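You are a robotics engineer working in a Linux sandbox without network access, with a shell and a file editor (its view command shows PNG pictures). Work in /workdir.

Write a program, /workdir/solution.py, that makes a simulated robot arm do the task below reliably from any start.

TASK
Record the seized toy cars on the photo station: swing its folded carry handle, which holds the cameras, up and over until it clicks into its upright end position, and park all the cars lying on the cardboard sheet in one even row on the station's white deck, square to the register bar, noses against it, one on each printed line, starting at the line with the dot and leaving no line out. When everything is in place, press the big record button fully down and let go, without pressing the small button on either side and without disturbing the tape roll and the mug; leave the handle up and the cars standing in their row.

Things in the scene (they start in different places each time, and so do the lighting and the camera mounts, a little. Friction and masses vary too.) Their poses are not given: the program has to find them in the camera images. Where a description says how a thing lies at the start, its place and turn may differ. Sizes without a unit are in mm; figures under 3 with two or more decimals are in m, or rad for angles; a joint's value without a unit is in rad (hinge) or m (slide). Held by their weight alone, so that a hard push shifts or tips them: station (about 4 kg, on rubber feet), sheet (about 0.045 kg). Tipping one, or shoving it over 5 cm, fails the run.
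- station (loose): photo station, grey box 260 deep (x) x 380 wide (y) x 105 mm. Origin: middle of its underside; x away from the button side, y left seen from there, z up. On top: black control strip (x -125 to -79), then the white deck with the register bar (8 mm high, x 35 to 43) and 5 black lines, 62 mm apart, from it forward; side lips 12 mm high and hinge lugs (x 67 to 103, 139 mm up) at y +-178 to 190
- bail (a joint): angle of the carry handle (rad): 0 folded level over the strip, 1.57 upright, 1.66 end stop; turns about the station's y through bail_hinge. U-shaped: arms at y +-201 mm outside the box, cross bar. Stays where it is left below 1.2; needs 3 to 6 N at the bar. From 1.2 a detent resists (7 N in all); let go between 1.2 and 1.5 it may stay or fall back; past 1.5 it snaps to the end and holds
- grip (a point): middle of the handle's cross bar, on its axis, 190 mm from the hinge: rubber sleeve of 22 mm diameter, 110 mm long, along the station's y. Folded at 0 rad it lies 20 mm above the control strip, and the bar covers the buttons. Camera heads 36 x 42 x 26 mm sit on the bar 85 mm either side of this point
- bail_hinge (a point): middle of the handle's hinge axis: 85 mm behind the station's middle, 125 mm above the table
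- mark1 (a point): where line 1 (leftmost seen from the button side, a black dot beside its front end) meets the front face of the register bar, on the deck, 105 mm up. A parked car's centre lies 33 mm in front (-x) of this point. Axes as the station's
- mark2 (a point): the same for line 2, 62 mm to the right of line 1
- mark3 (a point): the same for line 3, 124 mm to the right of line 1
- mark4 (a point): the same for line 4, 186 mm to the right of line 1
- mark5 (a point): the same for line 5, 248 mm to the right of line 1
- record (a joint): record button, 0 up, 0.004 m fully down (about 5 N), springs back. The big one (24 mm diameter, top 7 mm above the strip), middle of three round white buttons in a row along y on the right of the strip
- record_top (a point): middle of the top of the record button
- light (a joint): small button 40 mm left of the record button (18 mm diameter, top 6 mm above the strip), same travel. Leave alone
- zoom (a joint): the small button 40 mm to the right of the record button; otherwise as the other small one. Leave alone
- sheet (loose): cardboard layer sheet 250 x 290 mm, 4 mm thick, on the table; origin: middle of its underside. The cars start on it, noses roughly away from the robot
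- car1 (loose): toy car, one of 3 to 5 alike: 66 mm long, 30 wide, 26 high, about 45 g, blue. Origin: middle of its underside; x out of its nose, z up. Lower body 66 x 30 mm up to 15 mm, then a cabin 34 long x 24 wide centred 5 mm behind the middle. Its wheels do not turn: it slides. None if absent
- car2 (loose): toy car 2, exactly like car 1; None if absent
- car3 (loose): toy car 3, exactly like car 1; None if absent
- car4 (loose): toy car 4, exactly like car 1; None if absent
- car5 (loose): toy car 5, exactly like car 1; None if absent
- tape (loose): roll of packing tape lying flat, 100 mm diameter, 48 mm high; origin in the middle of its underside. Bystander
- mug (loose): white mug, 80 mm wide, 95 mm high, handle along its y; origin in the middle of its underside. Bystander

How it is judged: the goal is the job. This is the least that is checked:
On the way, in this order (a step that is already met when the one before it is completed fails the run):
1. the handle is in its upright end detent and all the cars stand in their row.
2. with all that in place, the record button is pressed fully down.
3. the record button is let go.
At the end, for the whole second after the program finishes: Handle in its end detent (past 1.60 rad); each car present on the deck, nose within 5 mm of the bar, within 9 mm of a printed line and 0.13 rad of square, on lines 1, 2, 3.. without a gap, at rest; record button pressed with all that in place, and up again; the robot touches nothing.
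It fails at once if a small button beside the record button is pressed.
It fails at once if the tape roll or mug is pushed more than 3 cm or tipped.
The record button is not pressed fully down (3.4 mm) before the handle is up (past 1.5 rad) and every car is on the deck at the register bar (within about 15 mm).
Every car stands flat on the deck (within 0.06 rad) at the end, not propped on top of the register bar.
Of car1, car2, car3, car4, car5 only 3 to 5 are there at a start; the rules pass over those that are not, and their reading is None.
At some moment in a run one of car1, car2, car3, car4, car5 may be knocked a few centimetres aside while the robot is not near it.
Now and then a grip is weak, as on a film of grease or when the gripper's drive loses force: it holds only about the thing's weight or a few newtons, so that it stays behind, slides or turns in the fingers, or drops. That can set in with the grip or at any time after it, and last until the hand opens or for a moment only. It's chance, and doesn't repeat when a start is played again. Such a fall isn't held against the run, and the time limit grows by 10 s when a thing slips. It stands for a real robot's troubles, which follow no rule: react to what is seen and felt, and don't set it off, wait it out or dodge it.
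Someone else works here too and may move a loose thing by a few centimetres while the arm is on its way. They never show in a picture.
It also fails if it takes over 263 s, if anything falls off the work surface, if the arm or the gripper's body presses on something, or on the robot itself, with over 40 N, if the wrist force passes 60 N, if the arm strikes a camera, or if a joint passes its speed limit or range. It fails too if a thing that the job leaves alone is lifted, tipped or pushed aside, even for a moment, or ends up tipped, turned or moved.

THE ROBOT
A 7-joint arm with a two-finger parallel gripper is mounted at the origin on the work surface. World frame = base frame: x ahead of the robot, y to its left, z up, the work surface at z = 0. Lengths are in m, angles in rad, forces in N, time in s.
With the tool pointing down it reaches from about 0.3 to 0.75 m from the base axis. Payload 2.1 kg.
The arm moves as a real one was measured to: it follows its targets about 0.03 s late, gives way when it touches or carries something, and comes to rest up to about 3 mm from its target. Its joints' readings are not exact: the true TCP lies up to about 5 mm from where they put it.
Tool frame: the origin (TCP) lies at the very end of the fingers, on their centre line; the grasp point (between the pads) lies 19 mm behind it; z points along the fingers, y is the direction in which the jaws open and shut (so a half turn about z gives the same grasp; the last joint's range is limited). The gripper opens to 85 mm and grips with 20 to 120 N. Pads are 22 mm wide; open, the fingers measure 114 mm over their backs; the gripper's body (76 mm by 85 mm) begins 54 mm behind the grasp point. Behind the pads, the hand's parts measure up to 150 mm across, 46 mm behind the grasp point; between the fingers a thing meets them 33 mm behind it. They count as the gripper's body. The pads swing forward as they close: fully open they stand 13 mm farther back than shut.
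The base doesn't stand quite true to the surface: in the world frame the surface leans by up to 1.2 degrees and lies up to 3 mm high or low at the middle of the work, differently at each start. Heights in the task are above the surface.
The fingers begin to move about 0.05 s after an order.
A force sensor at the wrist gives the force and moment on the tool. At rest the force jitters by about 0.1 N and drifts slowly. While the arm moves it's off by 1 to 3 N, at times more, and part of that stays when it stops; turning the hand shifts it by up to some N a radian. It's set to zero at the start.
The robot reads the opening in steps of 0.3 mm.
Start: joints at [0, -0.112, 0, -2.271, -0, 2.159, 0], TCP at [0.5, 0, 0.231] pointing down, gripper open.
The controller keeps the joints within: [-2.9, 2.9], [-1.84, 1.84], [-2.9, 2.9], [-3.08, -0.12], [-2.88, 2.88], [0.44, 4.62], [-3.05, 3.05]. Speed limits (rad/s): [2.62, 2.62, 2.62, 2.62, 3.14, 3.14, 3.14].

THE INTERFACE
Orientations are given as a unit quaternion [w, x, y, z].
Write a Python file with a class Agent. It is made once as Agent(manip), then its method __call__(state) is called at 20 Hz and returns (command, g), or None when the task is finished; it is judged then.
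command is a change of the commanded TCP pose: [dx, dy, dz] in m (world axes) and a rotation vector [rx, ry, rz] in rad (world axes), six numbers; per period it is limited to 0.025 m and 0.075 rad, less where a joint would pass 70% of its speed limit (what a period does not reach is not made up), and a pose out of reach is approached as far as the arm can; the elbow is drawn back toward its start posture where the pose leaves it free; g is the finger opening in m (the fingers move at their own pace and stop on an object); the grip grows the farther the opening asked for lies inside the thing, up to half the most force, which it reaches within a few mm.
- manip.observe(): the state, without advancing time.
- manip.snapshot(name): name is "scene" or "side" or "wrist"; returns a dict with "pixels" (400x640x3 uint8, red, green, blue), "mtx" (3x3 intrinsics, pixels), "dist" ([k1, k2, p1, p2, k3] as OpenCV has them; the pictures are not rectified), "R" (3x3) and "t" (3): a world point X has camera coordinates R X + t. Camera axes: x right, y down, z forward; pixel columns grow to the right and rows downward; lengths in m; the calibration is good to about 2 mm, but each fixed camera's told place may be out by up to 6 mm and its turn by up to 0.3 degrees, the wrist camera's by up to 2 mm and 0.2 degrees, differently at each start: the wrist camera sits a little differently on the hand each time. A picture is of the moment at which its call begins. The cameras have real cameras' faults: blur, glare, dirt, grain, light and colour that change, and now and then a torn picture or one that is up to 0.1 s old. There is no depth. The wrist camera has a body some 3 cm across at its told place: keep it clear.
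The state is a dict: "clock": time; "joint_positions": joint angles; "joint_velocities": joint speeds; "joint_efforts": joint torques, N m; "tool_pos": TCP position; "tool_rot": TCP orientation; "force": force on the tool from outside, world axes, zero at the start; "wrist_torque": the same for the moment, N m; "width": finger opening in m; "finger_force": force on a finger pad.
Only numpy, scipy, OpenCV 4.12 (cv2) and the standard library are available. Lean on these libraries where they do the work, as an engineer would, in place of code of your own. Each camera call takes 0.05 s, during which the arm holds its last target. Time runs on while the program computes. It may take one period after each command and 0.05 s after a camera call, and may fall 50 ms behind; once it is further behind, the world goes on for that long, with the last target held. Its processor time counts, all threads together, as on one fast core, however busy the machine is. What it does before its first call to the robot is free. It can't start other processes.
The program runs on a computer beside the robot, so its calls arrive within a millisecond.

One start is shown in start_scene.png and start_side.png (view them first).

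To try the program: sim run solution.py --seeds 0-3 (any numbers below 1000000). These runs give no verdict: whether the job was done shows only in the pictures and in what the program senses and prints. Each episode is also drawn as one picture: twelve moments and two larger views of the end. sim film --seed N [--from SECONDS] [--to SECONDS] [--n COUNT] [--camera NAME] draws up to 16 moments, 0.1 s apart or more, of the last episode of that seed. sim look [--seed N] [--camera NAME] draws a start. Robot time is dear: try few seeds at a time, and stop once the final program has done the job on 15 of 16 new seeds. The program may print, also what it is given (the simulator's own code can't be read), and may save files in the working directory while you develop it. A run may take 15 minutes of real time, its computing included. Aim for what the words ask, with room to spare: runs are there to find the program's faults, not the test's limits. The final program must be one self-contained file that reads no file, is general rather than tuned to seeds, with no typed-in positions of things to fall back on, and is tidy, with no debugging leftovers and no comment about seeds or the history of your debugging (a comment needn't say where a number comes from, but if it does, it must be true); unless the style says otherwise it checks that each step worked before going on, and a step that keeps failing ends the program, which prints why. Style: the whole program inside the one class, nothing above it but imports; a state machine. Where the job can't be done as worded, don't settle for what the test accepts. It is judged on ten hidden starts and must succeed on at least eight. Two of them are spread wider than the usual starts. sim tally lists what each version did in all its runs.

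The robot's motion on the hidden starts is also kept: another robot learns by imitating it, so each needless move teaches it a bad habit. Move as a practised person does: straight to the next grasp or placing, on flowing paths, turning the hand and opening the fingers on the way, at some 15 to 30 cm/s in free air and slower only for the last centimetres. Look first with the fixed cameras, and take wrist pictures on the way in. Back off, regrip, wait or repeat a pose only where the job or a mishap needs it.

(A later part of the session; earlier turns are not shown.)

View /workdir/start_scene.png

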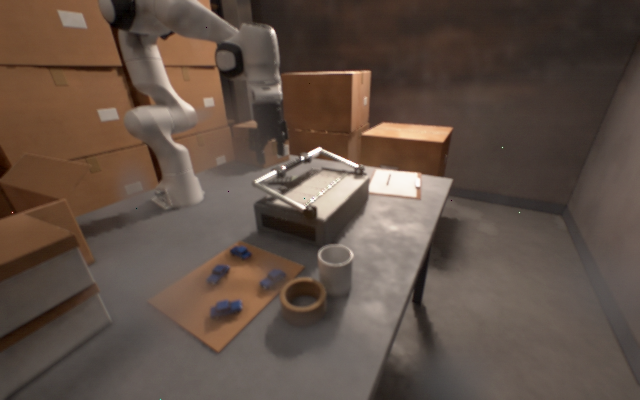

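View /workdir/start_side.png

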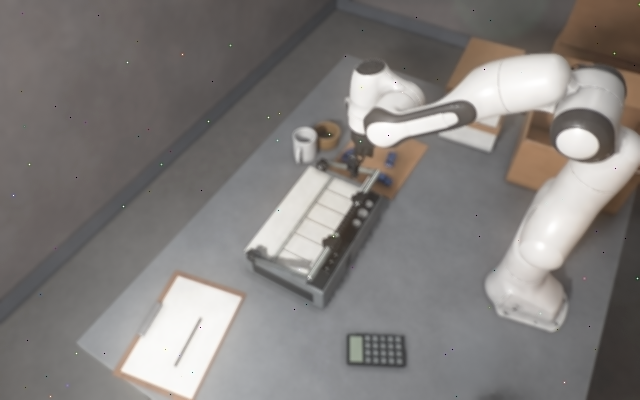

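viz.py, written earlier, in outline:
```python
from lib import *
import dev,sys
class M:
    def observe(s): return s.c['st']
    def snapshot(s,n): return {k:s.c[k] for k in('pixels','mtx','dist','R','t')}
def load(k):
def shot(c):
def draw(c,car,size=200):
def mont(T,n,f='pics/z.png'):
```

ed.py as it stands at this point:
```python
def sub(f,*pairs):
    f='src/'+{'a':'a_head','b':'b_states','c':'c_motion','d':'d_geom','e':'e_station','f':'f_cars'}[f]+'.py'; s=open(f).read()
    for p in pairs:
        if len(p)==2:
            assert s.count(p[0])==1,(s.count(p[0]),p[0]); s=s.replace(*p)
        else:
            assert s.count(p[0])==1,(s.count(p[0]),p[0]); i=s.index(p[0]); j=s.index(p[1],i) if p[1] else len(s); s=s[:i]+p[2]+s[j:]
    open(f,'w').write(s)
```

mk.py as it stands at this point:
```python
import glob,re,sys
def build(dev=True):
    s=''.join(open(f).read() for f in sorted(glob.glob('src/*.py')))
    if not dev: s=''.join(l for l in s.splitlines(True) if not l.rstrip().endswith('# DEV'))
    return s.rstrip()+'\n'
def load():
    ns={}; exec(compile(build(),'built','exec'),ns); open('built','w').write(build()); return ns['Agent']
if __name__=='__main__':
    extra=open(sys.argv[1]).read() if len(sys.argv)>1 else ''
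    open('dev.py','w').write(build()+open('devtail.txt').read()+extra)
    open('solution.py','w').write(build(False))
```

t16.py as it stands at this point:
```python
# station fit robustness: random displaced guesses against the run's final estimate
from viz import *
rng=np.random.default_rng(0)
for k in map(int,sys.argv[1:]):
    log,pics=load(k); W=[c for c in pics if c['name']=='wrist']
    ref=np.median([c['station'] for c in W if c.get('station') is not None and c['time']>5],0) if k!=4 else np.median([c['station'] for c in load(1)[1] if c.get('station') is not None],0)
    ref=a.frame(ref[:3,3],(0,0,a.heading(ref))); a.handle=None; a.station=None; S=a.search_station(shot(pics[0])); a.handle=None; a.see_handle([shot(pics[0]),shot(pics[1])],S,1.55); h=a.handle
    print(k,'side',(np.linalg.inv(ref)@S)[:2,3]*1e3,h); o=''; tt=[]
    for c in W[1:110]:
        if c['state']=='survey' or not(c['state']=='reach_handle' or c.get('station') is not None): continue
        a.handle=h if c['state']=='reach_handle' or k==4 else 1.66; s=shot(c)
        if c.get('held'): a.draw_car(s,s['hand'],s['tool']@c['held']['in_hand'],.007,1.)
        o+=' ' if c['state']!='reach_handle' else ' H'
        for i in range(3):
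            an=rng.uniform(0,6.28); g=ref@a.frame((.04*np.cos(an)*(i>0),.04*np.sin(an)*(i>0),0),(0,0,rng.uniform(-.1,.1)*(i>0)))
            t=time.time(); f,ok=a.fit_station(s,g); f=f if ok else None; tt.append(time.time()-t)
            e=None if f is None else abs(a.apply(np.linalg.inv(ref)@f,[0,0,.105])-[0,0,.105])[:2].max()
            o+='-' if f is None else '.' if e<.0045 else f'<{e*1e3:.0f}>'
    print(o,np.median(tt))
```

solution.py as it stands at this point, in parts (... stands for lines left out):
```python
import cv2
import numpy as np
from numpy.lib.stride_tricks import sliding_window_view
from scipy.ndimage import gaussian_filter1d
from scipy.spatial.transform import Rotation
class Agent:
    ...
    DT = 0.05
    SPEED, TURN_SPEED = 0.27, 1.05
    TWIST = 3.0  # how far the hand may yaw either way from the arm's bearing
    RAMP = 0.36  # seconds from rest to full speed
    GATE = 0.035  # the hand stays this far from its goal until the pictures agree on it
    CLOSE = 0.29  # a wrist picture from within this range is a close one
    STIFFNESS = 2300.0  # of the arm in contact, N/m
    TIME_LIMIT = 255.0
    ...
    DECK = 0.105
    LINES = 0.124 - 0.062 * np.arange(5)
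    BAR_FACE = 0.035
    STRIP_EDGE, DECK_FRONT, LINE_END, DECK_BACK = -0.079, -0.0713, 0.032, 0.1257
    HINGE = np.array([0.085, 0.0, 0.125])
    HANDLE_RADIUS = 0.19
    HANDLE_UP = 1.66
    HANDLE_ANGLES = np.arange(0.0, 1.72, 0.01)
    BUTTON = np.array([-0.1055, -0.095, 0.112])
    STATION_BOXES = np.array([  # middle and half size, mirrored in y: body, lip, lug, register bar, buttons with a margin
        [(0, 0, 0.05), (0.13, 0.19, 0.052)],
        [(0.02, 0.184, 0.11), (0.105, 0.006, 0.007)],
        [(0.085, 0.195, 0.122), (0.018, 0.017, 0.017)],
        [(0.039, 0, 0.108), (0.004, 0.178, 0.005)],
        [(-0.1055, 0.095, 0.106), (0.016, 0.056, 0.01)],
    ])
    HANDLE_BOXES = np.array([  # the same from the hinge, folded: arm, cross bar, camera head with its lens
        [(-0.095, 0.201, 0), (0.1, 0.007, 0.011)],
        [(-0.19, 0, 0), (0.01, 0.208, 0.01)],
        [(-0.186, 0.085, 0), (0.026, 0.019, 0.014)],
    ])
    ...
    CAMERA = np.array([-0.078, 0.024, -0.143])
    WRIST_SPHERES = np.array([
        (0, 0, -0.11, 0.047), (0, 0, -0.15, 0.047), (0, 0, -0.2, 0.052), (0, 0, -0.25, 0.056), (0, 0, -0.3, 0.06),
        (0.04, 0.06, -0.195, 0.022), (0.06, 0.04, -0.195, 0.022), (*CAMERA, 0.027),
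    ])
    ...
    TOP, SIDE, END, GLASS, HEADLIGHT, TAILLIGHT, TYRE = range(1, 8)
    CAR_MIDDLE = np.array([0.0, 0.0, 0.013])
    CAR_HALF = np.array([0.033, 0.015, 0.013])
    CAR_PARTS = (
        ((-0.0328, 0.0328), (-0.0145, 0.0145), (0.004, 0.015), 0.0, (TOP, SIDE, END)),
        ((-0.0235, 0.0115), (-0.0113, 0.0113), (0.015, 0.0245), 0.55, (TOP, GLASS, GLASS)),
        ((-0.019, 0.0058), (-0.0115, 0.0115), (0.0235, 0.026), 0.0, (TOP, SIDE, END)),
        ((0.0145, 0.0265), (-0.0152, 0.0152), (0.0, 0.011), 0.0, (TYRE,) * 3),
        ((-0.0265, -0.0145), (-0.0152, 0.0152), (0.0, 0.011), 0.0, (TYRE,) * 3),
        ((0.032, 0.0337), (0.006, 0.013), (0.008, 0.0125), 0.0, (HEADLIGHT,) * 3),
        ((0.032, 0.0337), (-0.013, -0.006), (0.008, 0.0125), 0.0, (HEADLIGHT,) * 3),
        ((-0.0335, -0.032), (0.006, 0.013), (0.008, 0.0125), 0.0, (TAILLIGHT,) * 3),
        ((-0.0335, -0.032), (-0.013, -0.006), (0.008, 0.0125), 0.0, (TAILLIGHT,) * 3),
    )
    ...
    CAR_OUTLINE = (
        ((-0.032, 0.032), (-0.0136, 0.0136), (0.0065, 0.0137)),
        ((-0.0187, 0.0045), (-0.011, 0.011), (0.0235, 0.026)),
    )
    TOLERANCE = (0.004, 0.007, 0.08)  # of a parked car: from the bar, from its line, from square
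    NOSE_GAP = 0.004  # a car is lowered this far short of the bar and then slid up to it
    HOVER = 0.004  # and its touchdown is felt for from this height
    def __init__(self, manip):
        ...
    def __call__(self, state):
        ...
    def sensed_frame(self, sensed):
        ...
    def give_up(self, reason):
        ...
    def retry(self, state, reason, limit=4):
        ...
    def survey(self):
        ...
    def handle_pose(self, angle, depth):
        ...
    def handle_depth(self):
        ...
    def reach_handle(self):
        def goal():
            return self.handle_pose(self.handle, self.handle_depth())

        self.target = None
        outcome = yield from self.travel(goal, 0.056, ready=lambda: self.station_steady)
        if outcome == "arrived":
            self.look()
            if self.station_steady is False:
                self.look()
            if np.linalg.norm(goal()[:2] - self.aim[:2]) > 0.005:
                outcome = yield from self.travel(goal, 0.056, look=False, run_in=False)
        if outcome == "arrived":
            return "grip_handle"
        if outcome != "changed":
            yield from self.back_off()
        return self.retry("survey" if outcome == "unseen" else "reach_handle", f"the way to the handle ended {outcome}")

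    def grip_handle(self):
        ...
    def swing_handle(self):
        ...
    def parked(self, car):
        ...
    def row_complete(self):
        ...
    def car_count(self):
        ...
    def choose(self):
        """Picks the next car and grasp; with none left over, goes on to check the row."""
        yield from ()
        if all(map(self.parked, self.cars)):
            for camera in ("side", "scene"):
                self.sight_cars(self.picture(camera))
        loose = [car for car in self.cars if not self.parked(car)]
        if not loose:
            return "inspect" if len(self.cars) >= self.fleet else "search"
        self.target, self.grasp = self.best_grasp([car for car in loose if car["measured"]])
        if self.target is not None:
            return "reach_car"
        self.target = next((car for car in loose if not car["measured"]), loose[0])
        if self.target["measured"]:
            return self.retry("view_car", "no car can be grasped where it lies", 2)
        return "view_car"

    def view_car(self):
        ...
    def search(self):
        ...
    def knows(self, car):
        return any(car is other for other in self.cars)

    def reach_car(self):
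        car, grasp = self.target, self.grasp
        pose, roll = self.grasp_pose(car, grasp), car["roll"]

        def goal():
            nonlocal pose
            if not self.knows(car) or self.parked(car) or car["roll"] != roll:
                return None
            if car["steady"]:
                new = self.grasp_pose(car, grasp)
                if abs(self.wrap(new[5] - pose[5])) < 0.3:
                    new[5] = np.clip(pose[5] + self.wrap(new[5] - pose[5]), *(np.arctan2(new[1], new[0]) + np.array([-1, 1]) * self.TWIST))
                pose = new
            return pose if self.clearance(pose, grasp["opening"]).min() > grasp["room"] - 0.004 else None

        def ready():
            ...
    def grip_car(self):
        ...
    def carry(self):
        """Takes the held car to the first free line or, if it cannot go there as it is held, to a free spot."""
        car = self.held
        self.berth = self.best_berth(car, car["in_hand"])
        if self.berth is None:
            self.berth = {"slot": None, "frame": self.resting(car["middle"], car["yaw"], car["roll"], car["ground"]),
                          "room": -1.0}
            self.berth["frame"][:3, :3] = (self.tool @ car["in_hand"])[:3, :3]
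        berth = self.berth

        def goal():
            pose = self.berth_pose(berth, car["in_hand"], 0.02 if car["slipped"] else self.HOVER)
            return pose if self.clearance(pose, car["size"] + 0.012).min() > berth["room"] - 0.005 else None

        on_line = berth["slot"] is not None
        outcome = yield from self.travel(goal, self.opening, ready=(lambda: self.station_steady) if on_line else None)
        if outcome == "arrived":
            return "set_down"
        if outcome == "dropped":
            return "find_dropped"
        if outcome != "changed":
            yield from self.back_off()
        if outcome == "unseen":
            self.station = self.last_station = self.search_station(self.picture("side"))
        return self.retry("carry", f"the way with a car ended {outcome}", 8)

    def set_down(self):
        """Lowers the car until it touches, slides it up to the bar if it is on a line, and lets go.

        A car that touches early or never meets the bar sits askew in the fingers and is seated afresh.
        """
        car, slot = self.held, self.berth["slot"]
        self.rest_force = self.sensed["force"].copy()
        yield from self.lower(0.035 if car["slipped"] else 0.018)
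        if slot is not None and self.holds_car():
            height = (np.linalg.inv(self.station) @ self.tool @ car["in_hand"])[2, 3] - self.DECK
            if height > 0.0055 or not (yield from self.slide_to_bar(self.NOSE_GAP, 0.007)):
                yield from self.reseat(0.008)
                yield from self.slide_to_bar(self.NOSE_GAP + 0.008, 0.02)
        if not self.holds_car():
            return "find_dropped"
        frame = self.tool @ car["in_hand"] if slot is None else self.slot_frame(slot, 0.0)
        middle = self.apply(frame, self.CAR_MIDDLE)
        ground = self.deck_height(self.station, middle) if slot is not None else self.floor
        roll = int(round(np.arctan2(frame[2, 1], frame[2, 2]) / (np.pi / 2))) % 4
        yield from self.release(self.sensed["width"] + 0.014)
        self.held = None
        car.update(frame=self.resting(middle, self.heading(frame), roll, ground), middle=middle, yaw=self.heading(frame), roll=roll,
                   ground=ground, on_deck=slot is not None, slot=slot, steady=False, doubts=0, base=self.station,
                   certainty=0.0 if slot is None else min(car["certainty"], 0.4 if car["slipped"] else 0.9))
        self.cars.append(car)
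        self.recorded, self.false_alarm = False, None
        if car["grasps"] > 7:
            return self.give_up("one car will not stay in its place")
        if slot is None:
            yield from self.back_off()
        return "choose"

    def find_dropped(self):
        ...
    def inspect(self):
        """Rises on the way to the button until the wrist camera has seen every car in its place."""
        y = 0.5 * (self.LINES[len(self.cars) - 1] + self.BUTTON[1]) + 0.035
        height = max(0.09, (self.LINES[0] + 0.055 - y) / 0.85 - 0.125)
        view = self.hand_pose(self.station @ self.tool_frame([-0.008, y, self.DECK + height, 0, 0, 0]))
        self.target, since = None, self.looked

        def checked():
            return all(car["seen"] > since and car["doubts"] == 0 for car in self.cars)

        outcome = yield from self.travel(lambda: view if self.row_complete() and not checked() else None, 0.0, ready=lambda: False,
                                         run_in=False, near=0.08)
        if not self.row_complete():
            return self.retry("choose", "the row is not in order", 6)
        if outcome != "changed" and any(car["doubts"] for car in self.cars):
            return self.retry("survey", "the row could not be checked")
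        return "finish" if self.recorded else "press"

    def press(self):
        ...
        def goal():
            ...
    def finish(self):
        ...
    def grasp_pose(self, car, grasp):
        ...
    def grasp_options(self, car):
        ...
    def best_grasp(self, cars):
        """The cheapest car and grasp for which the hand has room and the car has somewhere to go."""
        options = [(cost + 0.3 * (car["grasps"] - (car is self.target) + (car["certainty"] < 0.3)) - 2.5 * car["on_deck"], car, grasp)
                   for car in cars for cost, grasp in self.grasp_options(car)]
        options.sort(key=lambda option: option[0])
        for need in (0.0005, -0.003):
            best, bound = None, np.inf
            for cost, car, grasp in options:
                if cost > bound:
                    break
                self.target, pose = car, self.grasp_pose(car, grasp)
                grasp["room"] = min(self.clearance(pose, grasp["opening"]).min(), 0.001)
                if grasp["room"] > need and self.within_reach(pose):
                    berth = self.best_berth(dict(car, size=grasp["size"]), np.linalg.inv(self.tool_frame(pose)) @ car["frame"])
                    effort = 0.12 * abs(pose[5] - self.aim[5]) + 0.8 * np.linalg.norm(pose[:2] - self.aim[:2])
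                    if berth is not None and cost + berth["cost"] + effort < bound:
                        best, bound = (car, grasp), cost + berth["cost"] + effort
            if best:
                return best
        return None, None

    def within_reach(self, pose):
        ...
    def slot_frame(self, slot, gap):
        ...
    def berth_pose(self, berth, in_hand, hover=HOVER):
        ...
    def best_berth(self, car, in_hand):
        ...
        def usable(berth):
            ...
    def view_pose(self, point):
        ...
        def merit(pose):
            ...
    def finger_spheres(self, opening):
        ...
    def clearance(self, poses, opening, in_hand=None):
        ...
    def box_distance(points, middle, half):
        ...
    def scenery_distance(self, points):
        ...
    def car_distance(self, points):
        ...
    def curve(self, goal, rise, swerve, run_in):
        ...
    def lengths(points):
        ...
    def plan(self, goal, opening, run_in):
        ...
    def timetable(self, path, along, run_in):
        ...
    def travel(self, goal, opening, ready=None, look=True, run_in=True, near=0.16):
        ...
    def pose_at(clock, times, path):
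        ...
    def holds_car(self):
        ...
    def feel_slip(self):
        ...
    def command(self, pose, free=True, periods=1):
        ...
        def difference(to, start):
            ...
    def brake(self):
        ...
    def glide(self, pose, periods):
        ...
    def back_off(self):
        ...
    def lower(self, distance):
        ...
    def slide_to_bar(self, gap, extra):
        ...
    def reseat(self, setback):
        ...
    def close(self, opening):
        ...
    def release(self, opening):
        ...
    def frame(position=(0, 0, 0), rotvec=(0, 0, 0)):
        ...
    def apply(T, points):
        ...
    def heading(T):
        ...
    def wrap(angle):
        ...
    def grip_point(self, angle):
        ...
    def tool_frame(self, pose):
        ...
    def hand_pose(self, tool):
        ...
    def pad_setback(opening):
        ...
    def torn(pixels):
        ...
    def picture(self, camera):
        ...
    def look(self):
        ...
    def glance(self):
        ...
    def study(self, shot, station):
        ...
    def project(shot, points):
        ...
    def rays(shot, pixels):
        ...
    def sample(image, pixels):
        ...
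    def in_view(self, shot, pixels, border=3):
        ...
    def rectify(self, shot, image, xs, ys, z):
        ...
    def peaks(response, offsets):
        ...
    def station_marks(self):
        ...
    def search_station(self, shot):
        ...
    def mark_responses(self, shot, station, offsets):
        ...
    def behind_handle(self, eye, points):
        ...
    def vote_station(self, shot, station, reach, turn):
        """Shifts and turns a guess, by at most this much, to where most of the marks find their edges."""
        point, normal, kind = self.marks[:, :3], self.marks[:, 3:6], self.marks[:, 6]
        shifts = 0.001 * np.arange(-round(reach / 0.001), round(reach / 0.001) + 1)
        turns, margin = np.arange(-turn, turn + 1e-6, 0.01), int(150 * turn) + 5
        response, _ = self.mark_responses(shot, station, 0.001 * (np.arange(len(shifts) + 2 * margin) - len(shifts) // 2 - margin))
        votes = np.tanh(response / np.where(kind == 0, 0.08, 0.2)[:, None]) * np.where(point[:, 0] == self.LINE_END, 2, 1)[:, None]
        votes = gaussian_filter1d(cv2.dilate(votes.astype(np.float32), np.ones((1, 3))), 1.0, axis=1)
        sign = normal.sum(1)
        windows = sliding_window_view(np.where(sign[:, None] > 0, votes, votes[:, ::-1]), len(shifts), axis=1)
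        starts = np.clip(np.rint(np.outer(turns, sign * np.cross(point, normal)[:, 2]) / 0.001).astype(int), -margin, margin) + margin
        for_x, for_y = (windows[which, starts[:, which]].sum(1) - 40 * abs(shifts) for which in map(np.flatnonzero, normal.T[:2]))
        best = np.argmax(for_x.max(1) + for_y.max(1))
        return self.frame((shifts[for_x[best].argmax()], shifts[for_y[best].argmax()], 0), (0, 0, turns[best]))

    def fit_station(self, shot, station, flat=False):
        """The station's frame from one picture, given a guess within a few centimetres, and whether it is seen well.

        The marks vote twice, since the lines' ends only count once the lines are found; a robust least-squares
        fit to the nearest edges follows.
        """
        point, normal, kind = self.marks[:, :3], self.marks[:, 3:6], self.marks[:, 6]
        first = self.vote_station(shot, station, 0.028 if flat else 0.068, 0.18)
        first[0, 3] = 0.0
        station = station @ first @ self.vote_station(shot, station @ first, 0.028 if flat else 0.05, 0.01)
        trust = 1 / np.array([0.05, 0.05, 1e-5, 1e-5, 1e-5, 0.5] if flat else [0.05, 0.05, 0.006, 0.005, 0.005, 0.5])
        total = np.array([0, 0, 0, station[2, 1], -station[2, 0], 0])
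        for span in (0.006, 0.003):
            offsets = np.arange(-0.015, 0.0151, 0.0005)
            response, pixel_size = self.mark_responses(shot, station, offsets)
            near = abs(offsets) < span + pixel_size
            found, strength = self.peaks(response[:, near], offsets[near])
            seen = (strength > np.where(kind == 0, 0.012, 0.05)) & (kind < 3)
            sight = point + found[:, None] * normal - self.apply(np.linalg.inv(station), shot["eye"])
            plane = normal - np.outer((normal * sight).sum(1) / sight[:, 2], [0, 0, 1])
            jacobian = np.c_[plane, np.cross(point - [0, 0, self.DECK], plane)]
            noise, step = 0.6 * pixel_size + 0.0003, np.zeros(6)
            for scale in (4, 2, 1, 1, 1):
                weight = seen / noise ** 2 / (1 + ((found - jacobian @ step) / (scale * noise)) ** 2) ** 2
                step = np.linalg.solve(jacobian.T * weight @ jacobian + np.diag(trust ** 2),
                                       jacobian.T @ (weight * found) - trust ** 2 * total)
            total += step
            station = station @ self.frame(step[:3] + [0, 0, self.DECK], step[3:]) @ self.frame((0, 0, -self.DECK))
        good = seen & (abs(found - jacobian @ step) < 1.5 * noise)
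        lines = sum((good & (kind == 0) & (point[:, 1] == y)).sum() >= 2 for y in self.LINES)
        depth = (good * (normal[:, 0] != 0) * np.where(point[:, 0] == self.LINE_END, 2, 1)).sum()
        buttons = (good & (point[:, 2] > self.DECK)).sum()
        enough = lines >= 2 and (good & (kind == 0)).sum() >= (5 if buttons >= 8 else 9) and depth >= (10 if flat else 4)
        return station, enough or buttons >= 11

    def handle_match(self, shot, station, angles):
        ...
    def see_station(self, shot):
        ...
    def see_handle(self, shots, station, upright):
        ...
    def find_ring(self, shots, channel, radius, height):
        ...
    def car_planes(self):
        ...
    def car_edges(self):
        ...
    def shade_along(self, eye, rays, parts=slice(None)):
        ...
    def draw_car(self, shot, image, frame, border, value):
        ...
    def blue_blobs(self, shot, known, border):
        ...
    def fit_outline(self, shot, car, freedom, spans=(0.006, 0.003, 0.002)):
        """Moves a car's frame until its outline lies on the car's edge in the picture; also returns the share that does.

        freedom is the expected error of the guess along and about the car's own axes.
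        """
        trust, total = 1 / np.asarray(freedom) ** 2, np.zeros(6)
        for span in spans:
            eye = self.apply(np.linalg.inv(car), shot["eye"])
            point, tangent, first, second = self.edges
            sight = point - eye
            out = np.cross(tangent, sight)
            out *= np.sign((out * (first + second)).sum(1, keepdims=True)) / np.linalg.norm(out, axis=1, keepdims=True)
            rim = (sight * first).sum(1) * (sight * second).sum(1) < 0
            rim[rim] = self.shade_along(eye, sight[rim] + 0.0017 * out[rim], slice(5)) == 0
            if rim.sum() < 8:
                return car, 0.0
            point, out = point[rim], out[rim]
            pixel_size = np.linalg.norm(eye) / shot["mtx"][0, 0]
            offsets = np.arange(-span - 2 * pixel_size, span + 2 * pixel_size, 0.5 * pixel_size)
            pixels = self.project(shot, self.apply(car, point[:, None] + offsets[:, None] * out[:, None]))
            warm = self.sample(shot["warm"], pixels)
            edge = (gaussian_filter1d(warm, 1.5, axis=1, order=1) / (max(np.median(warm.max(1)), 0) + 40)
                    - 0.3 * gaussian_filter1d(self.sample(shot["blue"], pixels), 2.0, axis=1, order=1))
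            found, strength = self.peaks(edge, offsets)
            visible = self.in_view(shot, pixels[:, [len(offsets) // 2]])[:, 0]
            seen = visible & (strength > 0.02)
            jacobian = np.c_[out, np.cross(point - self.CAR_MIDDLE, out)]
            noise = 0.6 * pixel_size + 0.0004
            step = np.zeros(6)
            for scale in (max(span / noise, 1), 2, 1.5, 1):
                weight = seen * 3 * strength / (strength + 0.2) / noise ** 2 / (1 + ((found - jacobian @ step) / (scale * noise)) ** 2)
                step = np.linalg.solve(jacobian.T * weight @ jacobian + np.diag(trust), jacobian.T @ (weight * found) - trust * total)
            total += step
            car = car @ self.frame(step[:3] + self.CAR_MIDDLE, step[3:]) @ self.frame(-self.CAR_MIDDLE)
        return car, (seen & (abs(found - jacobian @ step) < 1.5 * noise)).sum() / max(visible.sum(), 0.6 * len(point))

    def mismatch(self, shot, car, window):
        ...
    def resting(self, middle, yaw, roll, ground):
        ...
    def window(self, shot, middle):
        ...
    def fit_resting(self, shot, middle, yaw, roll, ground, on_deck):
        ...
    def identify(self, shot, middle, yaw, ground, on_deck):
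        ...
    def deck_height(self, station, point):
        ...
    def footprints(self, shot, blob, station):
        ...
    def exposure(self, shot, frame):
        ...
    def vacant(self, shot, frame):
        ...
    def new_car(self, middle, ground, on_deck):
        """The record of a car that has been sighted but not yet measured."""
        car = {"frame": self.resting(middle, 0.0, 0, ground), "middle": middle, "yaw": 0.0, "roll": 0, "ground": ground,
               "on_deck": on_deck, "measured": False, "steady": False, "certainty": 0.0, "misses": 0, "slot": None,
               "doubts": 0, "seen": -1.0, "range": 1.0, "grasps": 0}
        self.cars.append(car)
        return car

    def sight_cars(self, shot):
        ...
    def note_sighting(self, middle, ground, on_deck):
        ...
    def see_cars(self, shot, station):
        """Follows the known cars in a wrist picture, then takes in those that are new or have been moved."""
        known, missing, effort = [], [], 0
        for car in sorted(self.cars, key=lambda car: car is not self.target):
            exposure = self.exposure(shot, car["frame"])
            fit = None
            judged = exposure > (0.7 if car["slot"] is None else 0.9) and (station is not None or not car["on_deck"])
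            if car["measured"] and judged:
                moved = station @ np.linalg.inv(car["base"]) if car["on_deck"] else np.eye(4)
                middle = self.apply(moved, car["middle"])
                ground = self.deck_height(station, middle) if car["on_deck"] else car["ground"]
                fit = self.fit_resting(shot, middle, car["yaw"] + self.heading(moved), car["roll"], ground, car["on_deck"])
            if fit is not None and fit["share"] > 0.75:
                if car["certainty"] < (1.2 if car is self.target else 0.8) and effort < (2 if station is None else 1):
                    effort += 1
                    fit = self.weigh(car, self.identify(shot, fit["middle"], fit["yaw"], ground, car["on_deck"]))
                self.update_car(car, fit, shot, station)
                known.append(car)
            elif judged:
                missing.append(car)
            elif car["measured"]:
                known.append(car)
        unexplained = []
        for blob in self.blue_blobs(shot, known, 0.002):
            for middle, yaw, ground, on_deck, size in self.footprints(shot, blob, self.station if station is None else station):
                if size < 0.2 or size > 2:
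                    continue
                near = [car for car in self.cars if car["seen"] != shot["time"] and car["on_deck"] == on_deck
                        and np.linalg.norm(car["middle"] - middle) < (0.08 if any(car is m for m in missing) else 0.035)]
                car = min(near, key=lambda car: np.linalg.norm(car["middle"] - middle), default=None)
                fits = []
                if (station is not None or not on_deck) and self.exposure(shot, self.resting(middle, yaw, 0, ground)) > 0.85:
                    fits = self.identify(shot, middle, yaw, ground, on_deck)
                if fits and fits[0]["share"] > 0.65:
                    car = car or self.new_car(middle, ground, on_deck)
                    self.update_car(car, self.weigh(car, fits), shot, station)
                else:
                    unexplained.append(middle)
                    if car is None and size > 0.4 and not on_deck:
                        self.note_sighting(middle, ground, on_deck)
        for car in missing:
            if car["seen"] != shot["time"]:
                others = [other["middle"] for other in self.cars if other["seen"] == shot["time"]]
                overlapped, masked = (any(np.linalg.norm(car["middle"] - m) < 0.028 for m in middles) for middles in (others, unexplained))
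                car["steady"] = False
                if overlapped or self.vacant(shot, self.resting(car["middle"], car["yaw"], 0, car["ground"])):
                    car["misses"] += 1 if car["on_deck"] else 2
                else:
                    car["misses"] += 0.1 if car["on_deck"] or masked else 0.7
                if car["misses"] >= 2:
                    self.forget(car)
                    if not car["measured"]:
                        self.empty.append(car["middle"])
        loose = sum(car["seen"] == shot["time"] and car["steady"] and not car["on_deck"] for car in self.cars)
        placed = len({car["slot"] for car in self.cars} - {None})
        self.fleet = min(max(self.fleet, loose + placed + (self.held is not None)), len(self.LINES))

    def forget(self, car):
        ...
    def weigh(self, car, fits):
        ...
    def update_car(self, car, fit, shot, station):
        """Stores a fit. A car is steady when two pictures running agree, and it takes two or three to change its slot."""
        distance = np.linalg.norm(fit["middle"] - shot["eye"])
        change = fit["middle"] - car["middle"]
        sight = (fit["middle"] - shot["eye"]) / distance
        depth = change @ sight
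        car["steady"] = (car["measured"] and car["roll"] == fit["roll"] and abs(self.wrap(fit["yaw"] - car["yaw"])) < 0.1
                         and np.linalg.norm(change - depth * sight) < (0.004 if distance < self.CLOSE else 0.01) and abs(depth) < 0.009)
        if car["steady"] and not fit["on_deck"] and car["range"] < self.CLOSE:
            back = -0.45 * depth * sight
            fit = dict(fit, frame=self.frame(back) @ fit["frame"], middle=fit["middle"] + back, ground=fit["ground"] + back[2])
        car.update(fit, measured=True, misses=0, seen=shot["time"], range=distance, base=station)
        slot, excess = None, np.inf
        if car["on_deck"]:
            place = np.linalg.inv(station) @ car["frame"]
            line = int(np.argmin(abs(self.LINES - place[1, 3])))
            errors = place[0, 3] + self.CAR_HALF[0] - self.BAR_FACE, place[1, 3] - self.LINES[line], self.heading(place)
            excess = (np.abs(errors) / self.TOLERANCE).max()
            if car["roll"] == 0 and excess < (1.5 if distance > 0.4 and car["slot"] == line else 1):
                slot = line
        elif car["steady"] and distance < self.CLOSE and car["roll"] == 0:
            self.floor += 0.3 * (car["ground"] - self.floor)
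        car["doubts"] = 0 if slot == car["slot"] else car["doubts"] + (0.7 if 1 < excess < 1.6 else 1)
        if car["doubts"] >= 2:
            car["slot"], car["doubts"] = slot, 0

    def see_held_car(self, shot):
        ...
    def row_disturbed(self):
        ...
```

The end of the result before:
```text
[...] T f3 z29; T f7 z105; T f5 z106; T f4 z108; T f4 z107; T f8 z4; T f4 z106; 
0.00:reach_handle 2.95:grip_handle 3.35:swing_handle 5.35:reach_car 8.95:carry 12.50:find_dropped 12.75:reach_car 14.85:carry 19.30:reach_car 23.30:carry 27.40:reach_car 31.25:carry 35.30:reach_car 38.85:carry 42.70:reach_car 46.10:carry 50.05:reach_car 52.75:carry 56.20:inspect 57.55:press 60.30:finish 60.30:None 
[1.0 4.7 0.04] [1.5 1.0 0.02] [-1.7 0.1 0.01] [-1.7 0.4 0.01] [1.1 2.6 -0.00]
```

```bash
cd /workdir && awk '$2>7' runs/19.txt | cut -c1-230 | head -40;  awk '$2>42.6 && $2<53' runs/20.txt | grep -v -E 'slide|in hand|press \[|deck' | cut -c1-200; python3 - <<'E'
from viz import *
log,pics=load(19)
for l in log:
    s=l[0]
    if 8.2<s['clock']<9.3: print(f"{s['clock']:.2f} w{s['width']*1e3:.1f} f{s['finger_force']:.0f} z{s['tool_pos'][2]*1e3:.0f} F{s['force'][2]:.1f}",end=' | ')
E
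```

```text
2 7.33 look None ((T [ 493.4 -197.2   17. ] -3.025 0 0.933 1.206 S None) ( [ 564.4 -276.2   17. ] 0.223 0 1.000 1.055 S None) ( [ 680.1 -213.1   17. ] -2.178 0 0.968 0.918 S None)) 3
2 7.53 look None ((T [ 492.6 -196.7   18. ] -3.017 0 0.935 1.206 S None) ( [ 564.  -277.1   17.1] 0.207 0 0.938 1.055 S None) ( [ 681.  -214.4   17. ] -2.154 0 0.968 0.918 S None)) 3
2 7.73 look None ((T [ 492.7 -197.9   18.7] -2.971 0 0.774 1.206 S None) ( [ 564.8 -279.5   17.1] 0.215 0 0.967 1.055 S None)) 3
1 8.28 -> grip_car
1 8.53 grip 64.310 64.802 [ 0.902 -0.081 -0.635] q7 2.559 err [ 1.419  0.67   2.153 -1.56  -1.433  0.029] ground 5.723
1 8.53 -> carry
1 8.53 plan (0 0) slack 4.744 len 0.173 rooms [5.8 9.3] goal [ 0.501 -0.192  0.02   0.788  0.037 -1.523]
2 8.88 look None () 2
1 8.93 -> find_dropped
1 9.23 plan (0 0) slack 57.051 len 0.037 rooms [58.1 79.7] goal [ 0.489 -0.173  0.095 -0.599 -0.114 -1.414]
2 9.58 look None (( [ 565.  -276.6   17.1] 0.233 0 0.935 1.055 S None) ( [ 681.3 -214.4   16.9] -2.183 0 0.957 0.918 S None) ( [ 493.8 -184.1   20.1] -2.928 0 0.964 0.929 - None)) 3
2 9.68 look None (( [ 565.4 -277.4   17.1] 0.237 0 0.967 1.055 S None) ( [ 681.9 -214.9   16.9] -2.185 0 0.958 0.918 S None) ( [ 493.9 -184.4   19.8] -2.926 0 0.964 0.929 S None)) 3
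1 9.68 -> choose
1 9.68 -> reach_car
1 9.68 plan (0 0) slack 4.226 len 0.115 rooms [79.7 13.9] goal [ 0.495 -0.184  0.01  -0.021  0.098 -2.926]
2 9.98 look None (( [ 565.4 -277.8   17.1] 0.240 0 0.968 1.055 S None) ( [ 682.  -214.8   16.9] -2.136 0 0.944 0.918 S None) (T [ 494.2 -184.4   20. ] -2.924 0 0.964 1.885 S None)) 3
2 10.18 look None (( [ 565.2 -278.    17.2] 0.251 0 1.000 1.055 S None) ( [ 682.3 -215.3   16.9] -2.162 0 1.000 0.918 S None) (T [ 494.4 -184.4   20.3] -2.937 0 0.964 1.885 S None)) 3
2 10.38 look None (( [ 565.2 -278.2   17.2] 0.251 0 1.000 1.055 S None) ( [ 682.6 -216.1   16.9] -2.198 0 1.000 0.918 S None) (T [ 494.7 -184.2   20.9] -2.944 0 0.963 1.885 S None)) 3
2 10.58 look None (( [ 565.4 -279.3   17.2] 0.255 0 0.957 1.055 S None) (T [ 494.9 -184.2   21.4] -2.944 0 1.000 1.885 S None)) 3
2 10.78 look None (( [ 564.4 -276.1   19.5] 0.246 0 0.950 1.055 S None) (T [ 494.7 -184.7   21.1] -2.953 0 1.000 1.885 S None)) 3
2 10.98 look None (( [ 565.  -277.4   18.9] 0.263 0 1.000 1.055 S None) (T [ 494.3 -185.3   20.8] -2.960 0 1.000 1.885 S None)) 3
2 11.18 look None (( [ 564.5 -278.    18.7] 0.277 0 0.966 1.055 S None) (T [ 493.9 -185.6   20.8] -2.966 0 1.000 1.885 S None)) 3
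2 11.38 look None (( [ 564.1 -278.7   18.2] 0.282 0 1.000 1.055 S None) (T [ 493.5 -185.8   20.7] -2.974 0 1.000 1.885 S None)) 3
2 11.58 look None (( [ 563.3 -279.4   17.3] 0.286 0 1.000 1.055 S None) (T [ 493.3 -185.8   20.6] -2.977 0 1.000 1.885 S None)) 3
1 12.08 -> grip_car
1 12.33 grip 28.320 61.443 [ 2.171 -0.604  0.476] q7 2.657 err [ 1.282  0.949  1.124 -0.392 -0.15   1.64 ] ground 7.619
1 12.33 -> carry
1 12.33 -> carry
1 12.33 -> carry
1 12.33 -> carry
1 12.33 -> carry
1 12.33 -> carry
1 12.33 -> carry
1 12.33 -> carry
1 12.33 -> carry
1 12.33 -> None
1 42.70 -> choose
1 42.70 -> reach_car
1 42.70 plan (0 0) slack 5.669 len 0.572 rooms [ 3.6 12.3] goal [ 0.414 -0.157  0.008  0.657  0.421 -1.001]
2 43.30 look ([536.3 250.8  -2.1] -0.116 True 1.660) () 5
2 44.20 look None ((T [ 426.1 -169.6   16.6] 0.505 1 0.920 1.609 - None)) 5
2 44.60 look None ((T [ 424.1 -168.1   16.8] 0.526 1 0.857 1.609 S None)) 5
2 44.80 look None ((T [ 422.1 -165.8   19. ] 0.504 1 0.719 1.944 S None)) 5
2 45.00 look None () 5
2 45.20 look None ((T [ 421.7 -167.9   19.1] 0.495 1 0.667 2.582 S None)) 5
1 45.85 -> grip_car
1 46.10 grip 64.605 65.783 [ 0.192 -0.889  0.384] q7 0.273 err [ -0.2  -0.8   0.3  -8.  -10.4   1.9] ground 4.092
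1 46.10 -> carry
1 46.10 plan (0 0) slack 4.405 len 0.152 rooms [ 4.9 10.2] goal [ 0.426 -0.176  0.009 -0.704 -0.386 -1.074]
2 46.25 look None () 4
2 46.45 look None () 4
2 46.70 look None () 4
2 46.90 look None () 4
2 47.15 look None () 4
2 47.35 look None () 4
2 47.55 look None () 4
2 47.75 look None () 4
2 47.95 look None () 4
2 48.15 look None () 4
1 48.75 -> set_down
1 49.40 touch True [-2.3  1.6  7.5] car z [ -65.6 -433.1    3.9]
1 50.05 -> choose
1 50.05 -> reach_car
1 50.05 plan (0 0) slack 4.534 len 0.129 rooms [34.8 12.4] goal [ 0.42  -0.173  0.008  0.046 -0.089  0.479]
2 50.20 look None ((T [ 424.  -173.2   15.4] 0.336 0 0.833 0.857 - None)) 5
2 50.40 look None ((T [ 424.6 -172.9   15.2] 0.338 0 0.867 1.883 S None)) 5
2 50.60 look None ((T [ 425.8 -172.6   15. ] 0.383 0 0.931 1.883 S None)) 5
2 50.80 look None ((T [ 426.7 -172.5   14.9] 0.404 0 0.966 1.883 S None)) 5
2 51.00 look None ((T [ 427.4 -172.1   14.9] 0.427 0 1.000 1.883 S None)) 5
2 51.20 look None ((T [ 428.2 -171.9   14.9] 0.445 0 1.000 1.883 S None)) 5
2 51.40 look None ((T [ 429.3 -172.    14.7] 0.460 0 1.000 1.883 S None)) 5
2 51.60 look None ((T [ 429.7 -172.1   15. ] 0.472 0 1.000 1.883 S None)) 5
2 51.80 look None ((T [ 430.1 -172.4   15. ] 0.479 0 0.943 1.883 S None)) 5
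2 52.00 look None ((T [ 430.  -173.    15.2] 0.478 0 0.943 1.883 S None)) 5
1 52.50 -> grip_car
1 52.75 grip 27.730 59.716 [-0.072 -0.417 -0.028] q7 -0.916 err [ -0.4   1.1   6.  -25.9 -28.8 -45.7] ground 2.246
1 52.75 -> carry
1 52.75 plan (0 0) slack 4.902 len 0.498 rooms [0.6 4.3] goal [ 0.518  0.128  0.116 -0.049 -0.117 -0.114]
8.23 w79.9 f0 z13 F-0.4 | 8.28 w79.9 f0 z12 F-0.4 | 8.33 w79.9 f0 z12 F-0.2 | 8.38 w74.3 f0 z12 F-0.3 | 8.43 w67.6 f7 z12 F5.5 | 8.48 w64.3 f65 z14 F0.5 | 8.53 w64.3 f65 z14 F-0.6 | 8.58 w64.3 f65 z13 F1.9 | 8.63 w63.4 f66 z14 F-0.8 | 8.68 w64.3 f37 z15 F-2.3 | 8.73 w65.8 f6 z17 F-2.5 | 8.78 w65.8 f3 z22 F-5.9 | 8.88 w56.3 f0 z40 F-2.6 | 8.93 w50.4 f0 z46 F-2.5 | 8.98 w50.1 f0 z52 F0.1 | 9.03 w49.9 f0 z59 F2.3 | 9.08 w49.9 f0 z63 F3.0 | 9.13 w49.9 f0 z63 F1.2 | 9.18 w49.9 f0 z59 F-0.3 | 9.23 w49.9 f0 z56 F-1.3 | 9.28 w49.9 f0 z54 F-2.7 |
```

```bash
cd /workdir && python3 - <<'E'
from ed import sub
sub('b',('''            pose = self.berth_pose(berth, car["in_hand"], 0.02 if car["slipped"] else self.HOVER)
            return pose if self.clearance(pose, car["size"] + 0.012).min() > berth["room"] - 0.005 else None
''','''            if self.clearance(self.berth_pose(berth, car["in_hand"]), car["size"] + 0.012).min() > berth["room"] - 0.005:
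                return self.berth_pose(berth, car["in_hand"], 0.02 if car["slipped"] else self.HOVER)
'''),
("ready=(lambda: self.station_steady) if on_line else None)","(lambda: self.station_steady) if on_line else None, look=on_line)"),
("        yield from ()\n","        yield from ()  # this state only decides\n"))
E
python3 mk.py; python3 -m pyflakes solution.py 2>&1 | head; awk 'length>130{print FILENAME":"FNR": "length": "$0}' solution.py; sim --help | head -30; grep -n -i -E 'seed|dbg|note\(|DEV' solution.py
```

```text
solution.py:248: 131:         outcome = yield from self.travel(lambda: view if self.knows(car) and not (car["steady"] and self.looked > since) else None,
solution.py:286: 139:                     new[5] = np.clip(pose[5] + self.wrap(new[5] - pose[5]), *(np.arctan2(new[1], new[0]) + np.array([-1, 1]) * self.TWIST))
solution.py:372: 132:         car.update(frame=self.resting(middle, self.heading(frame), roll, ground), middle=middle, yaw=self.heading(frame), roll=roll,
solution.py:389: 133:         view = self.view_pose(np.r_[self.aim[:2], self.floor if self.scenery_distance(np.r_[self.aim[:2], 0.05]) > 0 else self.DECK])
solution.py:415: 131:         outcome = yield from self.travel(lambda: view if self.row_complete() and not checked() else None, 0.0, ready=lambda: False,
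solution.py:489: 134:         options = [(cost + 0.3 * (car["grasps"] - (car is self.target) + (car["certainty"] < 0.3)) - 2.5 * car["on_deck"], car, grasp)
solution.py:585: 136:         distance = np.minimum(np.minimum(self.scenery_distance(points), self.car_distance(points)), points[..., 2] - self.floor + 0.008)
solution.py:627: 131:         corners = np.vstack([start, first + share * (last - first) + 4 * share * (1 - share) * (swerve + [0, 0, 0.4 * rise]), end])
solution.py:796: 131:         """Slides the held car lightly over the deck, across the expected gap and a little more; returns whether it met the bar."""
solution.py:1022: 134:         line = np.minimum(0.5 * (before + after) - profile, 2 * (flank - profile)) * np.minimum(np.exp(flank) / (0.6 * white), 1) ** 2
solution.py:1041: 131:         response, _ = self.mark_responses(shot, station, 0.001 * (np.arange(len(shifts) + 2 * margin) - len(shifts) // 2 - margin))
solution.py:1042: 131:         votes = np.tanh(response / np.where(kind == 0, 0.08, 0.2)[:, None]) * np.where(point[:, 0] == self.LINE_END, 2, 1)[:, None]
solution.py:1046: 134:         starts = np.clip(np.rint(np.outer(turns, sign * np.cross(point, normal)[:, 2]) / 0.001).astype(int), -margin, margin) + margin
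solution.py:1254: 135:                 weight = seen * 3 * strength / (strength + 0.2) / noise ** 2 / (1 + ((found - jacobian @ step) / (scale * noise)) ** 2)
solution.py:1255: 134:                 step = np.linalg.solve(jacobian.T * weight @ jacobian + np.diag(trust), jacobian.T @ (weight * found) - trust * total)
solution.py:1420: 139:                 overlapped, masked = (any(np.linalg.norm(car["middle"] - m) < 0.028 for m in middles) for middles in (others, unexplained))
solution.py:1458: 136:                          and np.linalg.norm(change - depth * sight) < (0.004 if distance < self.CLOSE else 0.01) and abs(depth) < 0.009)
usage: sim [-h] {run,look,film,tally} ...

positional arguments:
  {run,look,film,tally}

options:
  -h, --help            show this help message and exit
```

```bash
cd /workdir && python3 - <<'E'
from ed import sub
sub('b',('''        outcome = yield from self.travel(lambda: view if self.knows(car) and not (car["steady"] and self.looked > since) else None,
                                         self.opening, ready=lambda: False, run_in=False)
''','''
        def goal():
            return view if self.knows(car) and not (car["steady"] and self.looked > since) else None

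        outcome = yield from self.travel(goal, self.opening, ready=lambda: False, run_in=False)
'''),
('''                    new[5] = np.clip(pose[5] + self.wrap(new[5] - pose[5]), *(np.arctan2(new[1], new[0]) + np.array([-1, 1]) * self.TWIST))
''','''                    bearing = np.arctan2(new[1], new[0])
                    new[5] = np.clip(pose[5] + self.wrap(new[5] - pose[5]), bearing - self.TWIST, bearing + self.TWIST)
'''),
('''        car.update(frame=self.resting(middle, self.heading(frame), roll, ground)''','''        self.cars.append(car)''','''        yaw, certainty = self.heading(frame), min(car["certainty"], 0.4 if car["slipped"] else 0.9)
        car.update(frame=self.resting(middle, yaw, roll, ground), middle=middle, yaw=yaw, roll=roll, ground=ground,
                   on_deck=slot is not None, slot=slot, steady=False, doubts=0, base=self.station,
                   certainty=0.0 if slot is None else certainty)
'''),
('''        view = self.view_pose(np.r_[self.aim[:2], self.floor if self.scenery_distance(np.r_[self.aim[:2], 0.05]) > 0 else self.DECK])
''','''        over_station = self.scenery_distance(np.r_[self.aim[:2], 0.05]) < 0
        view = self.view_pose(np.r_[self.aim[:2], self.DECK if over_station else self.floor])
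'''),
('''        def checked():''','''        if not self.row_complete():''','''        def goal():
            checked = all(car["seen"] > since and car["doubts"] == 0 for car in self.cars)
            return view if self.row_complete() and not checked else None

        outcome = yield from self.travel(goal, 0.0, ready=lambda: False, run_in=False, near=0.08)
'''))
sub('c',('''        options = [(cost + 0.3''','''        options.sort(''','''        def reluctance(car):
            return 0.3 * (car["grasps"] - (car is self.target) + (car["certainty"] < 0.3)) - 2.5 * car["on_deck"]

        options = [(cost + reluctance(car), car, grasp) for car in cars for cost, grasp in self.grasp_options(car)]
'''),
('''        distance = np.minimum(np.minimum(self.scenery_distance(points), self.car_distance(points)), points[..., 2] - self.floor + 0.008)
''','''        distance = np.min([self.scenery_distance(points), self.car_distance(points), points[..., 2] - self.floor + 0.008], 0)
'''),
('''        corners = np.vstack([start, first + share * (last - first) + 4 * share * (1 - share) * (swerve + [0, 0, 0.4 * rise]), end])
''','''        arch = 4 * share * (1 - share) * (swerve + [0, 0, 0.4 * rise])
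        corners = np.vstack([start, first + share * (last - first) + arch, end])
'''),
("Slides the held car lightly over the deck, across the expected gap and a little more; returns whether it met the bar.","Slides the held car lightly across the expected gap and a little more; returns whether it met the bar."))
sub('e',('''        line = np.minimum(0.5 * (before + after) - profile, 2 * (flank - profile)) * np.minimum(np.exp(flank) / (0.6 * white), 1) ** 2
''','''        on_white = np.minimum(np.exp(flank) / (0.6 * white), 1) ** 2
        line = np.minimum(0.5 * (before + after) - profile, 2 * (flank - profile)) * on_white
'''),
('''        shifts = 0.001 * np.arange(-round''','''        votes = gaussian_filter1d(cv2.dilate''','''        cell, turns = 0.001, np.arange(-turn, turn + 1e-6, 0.01)
        cells, margin = round(reach / cell), int(0.15 * turn / cell) + 5
        shifts = cell * np.arange(-cells, cells + 1)
        response, _ = self.mark_responses(shot, station, cell * np.arange(-cells - margin, cells + margin + 1))
        votes = np.tanh(response / np.where(kind == 0, 0.08, 0.2)[:, None]) * np.where(point[:, :1] == self.LINE_END, 2, 1)
'''),
('''        starts = np.clip(np.rint(''','''        best = np.argmax(for_x''','''        turned = np.outer(turns, sign * np.cross(point, normal)[:, 2])
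        starts = margin + np.clip(np.rint(turned / cell).astype(int), -margin, margin)
        for_x, for_y = (windows[rows, starts[:, rows]].sum(1) - 40 * abs(shifts) for rows in map(np.flatnonzero, normal.T[:2]))
'''))
sub('f',('''                weight = seen * 3 * strength''','''            total += step''','''                misfit = (found - jacobian @ step) / (scale * noise)
                weighted = jacobian.T * (seen * 3 * strength / (strength + 0.2) / noise ** 2 / (1 + misfit ** 2))
                step = np.linalg.solve(weighted @ jacobian + np.diag(trust), weighted @ found - trust * total)
'''),
('''                others = [other["middle"]''','''                car["steady"] = False''','''                overlapped = any(np.linalg.norm(car["middle"] - other["middle"]) < 0.028
                                 for other in self.cars if other["seen"] == shot["time"])
                masked = any(np.linalg.norm(car["middle"] - middle) < 0.028 for middle in unexplained)
'''),
('''        car["steady"] = (car["measured"]''','''        if car["steady"] and not fit["on_deck"]''','''        in_place = np.linalg.norm(change - depth * sight) < (0.004 if distance < self.CLOSE else 0.01) and abs(depth) < 0.009
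        car["steady"] = car["measured"] and in_place and car["roll"] == fit["roll"] and abs(self.wrap(fit["yaw"] - car["yaw"])) < 0.1
'''))
E
python3 mk.py; python3 t16.py 9 | tail -1; sim run solution.py --seeds 100-103
```

```text
 H... H... H... H... ... <5><5><5> ... ... ... ... ... ... ... ... ... ... ... ... ... ... ... ... ... ... ... ... ... ... ... ... ... ... 0.0215911865234375
seed 100: ran (44.88 s, 0.23 s of it while the program computed)
  peaks (forces smoothed over 0.04 s; joint_speed as a share of its limit): {'wrist_N': 16.92, 'joint_speed': 0.57}; upsets: ['car5 knocked at 7.6 s']
  printed:
    Done at 43.5 s: handle up, 4 cars in their row, record pressed.
seed 101: ran (45.73 s, 0.23 s of it while the program computed)
  peaks (forces smoothed over 0.04 s; joint_speed as a share of its limit): {'wrist_N': 16.73, 'joint_speed': 0.6}; upsets: ['car1 knocked at 28.5 s']
  printed:
    Done at 44.4 s: handle up, 4 cars in their row, record pressed.
seed 102: ran (42.54 s, 0.24 s of it while the program computed)
  peaks (forces smoothed over 0.04 s; joint_speed as a share of its limit): {'wrist_N': 16.83, 'joint_speed': 0.51}; upsets: ['station was moved 26 mm at 2.2 s', 'car3 knocked at 10.9 s']
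  printed:
    Done at 41.2 s: handle up, 4 cars in their row, record pressed.
seed 103: ran (42.64 s, 0.39 s of it while the program computed)
  peaks (forces smoothed over 0.04 s; joint_speed as a share of its limit): {'wrist_N': 14.43, 'joint_speed': 0.56}; upsets: ['station was moved 18 mm at 2.3 s', 'car4 knocked at 21.9 s']
  printed:
    Done at 41.3 s: handle up, 4 cars in their row, record pressed.
seed 100 drawn, picture: /workdir/pics/film_38_100.png
seed 101 drawn, picture: /workdir/pics/film_38_101.png
seed 102 drawn, picture: /workdir/pics/film_38_102.png
seed 103 drawn, picture: /workdir/pics/film_38_103.png
4 run
```

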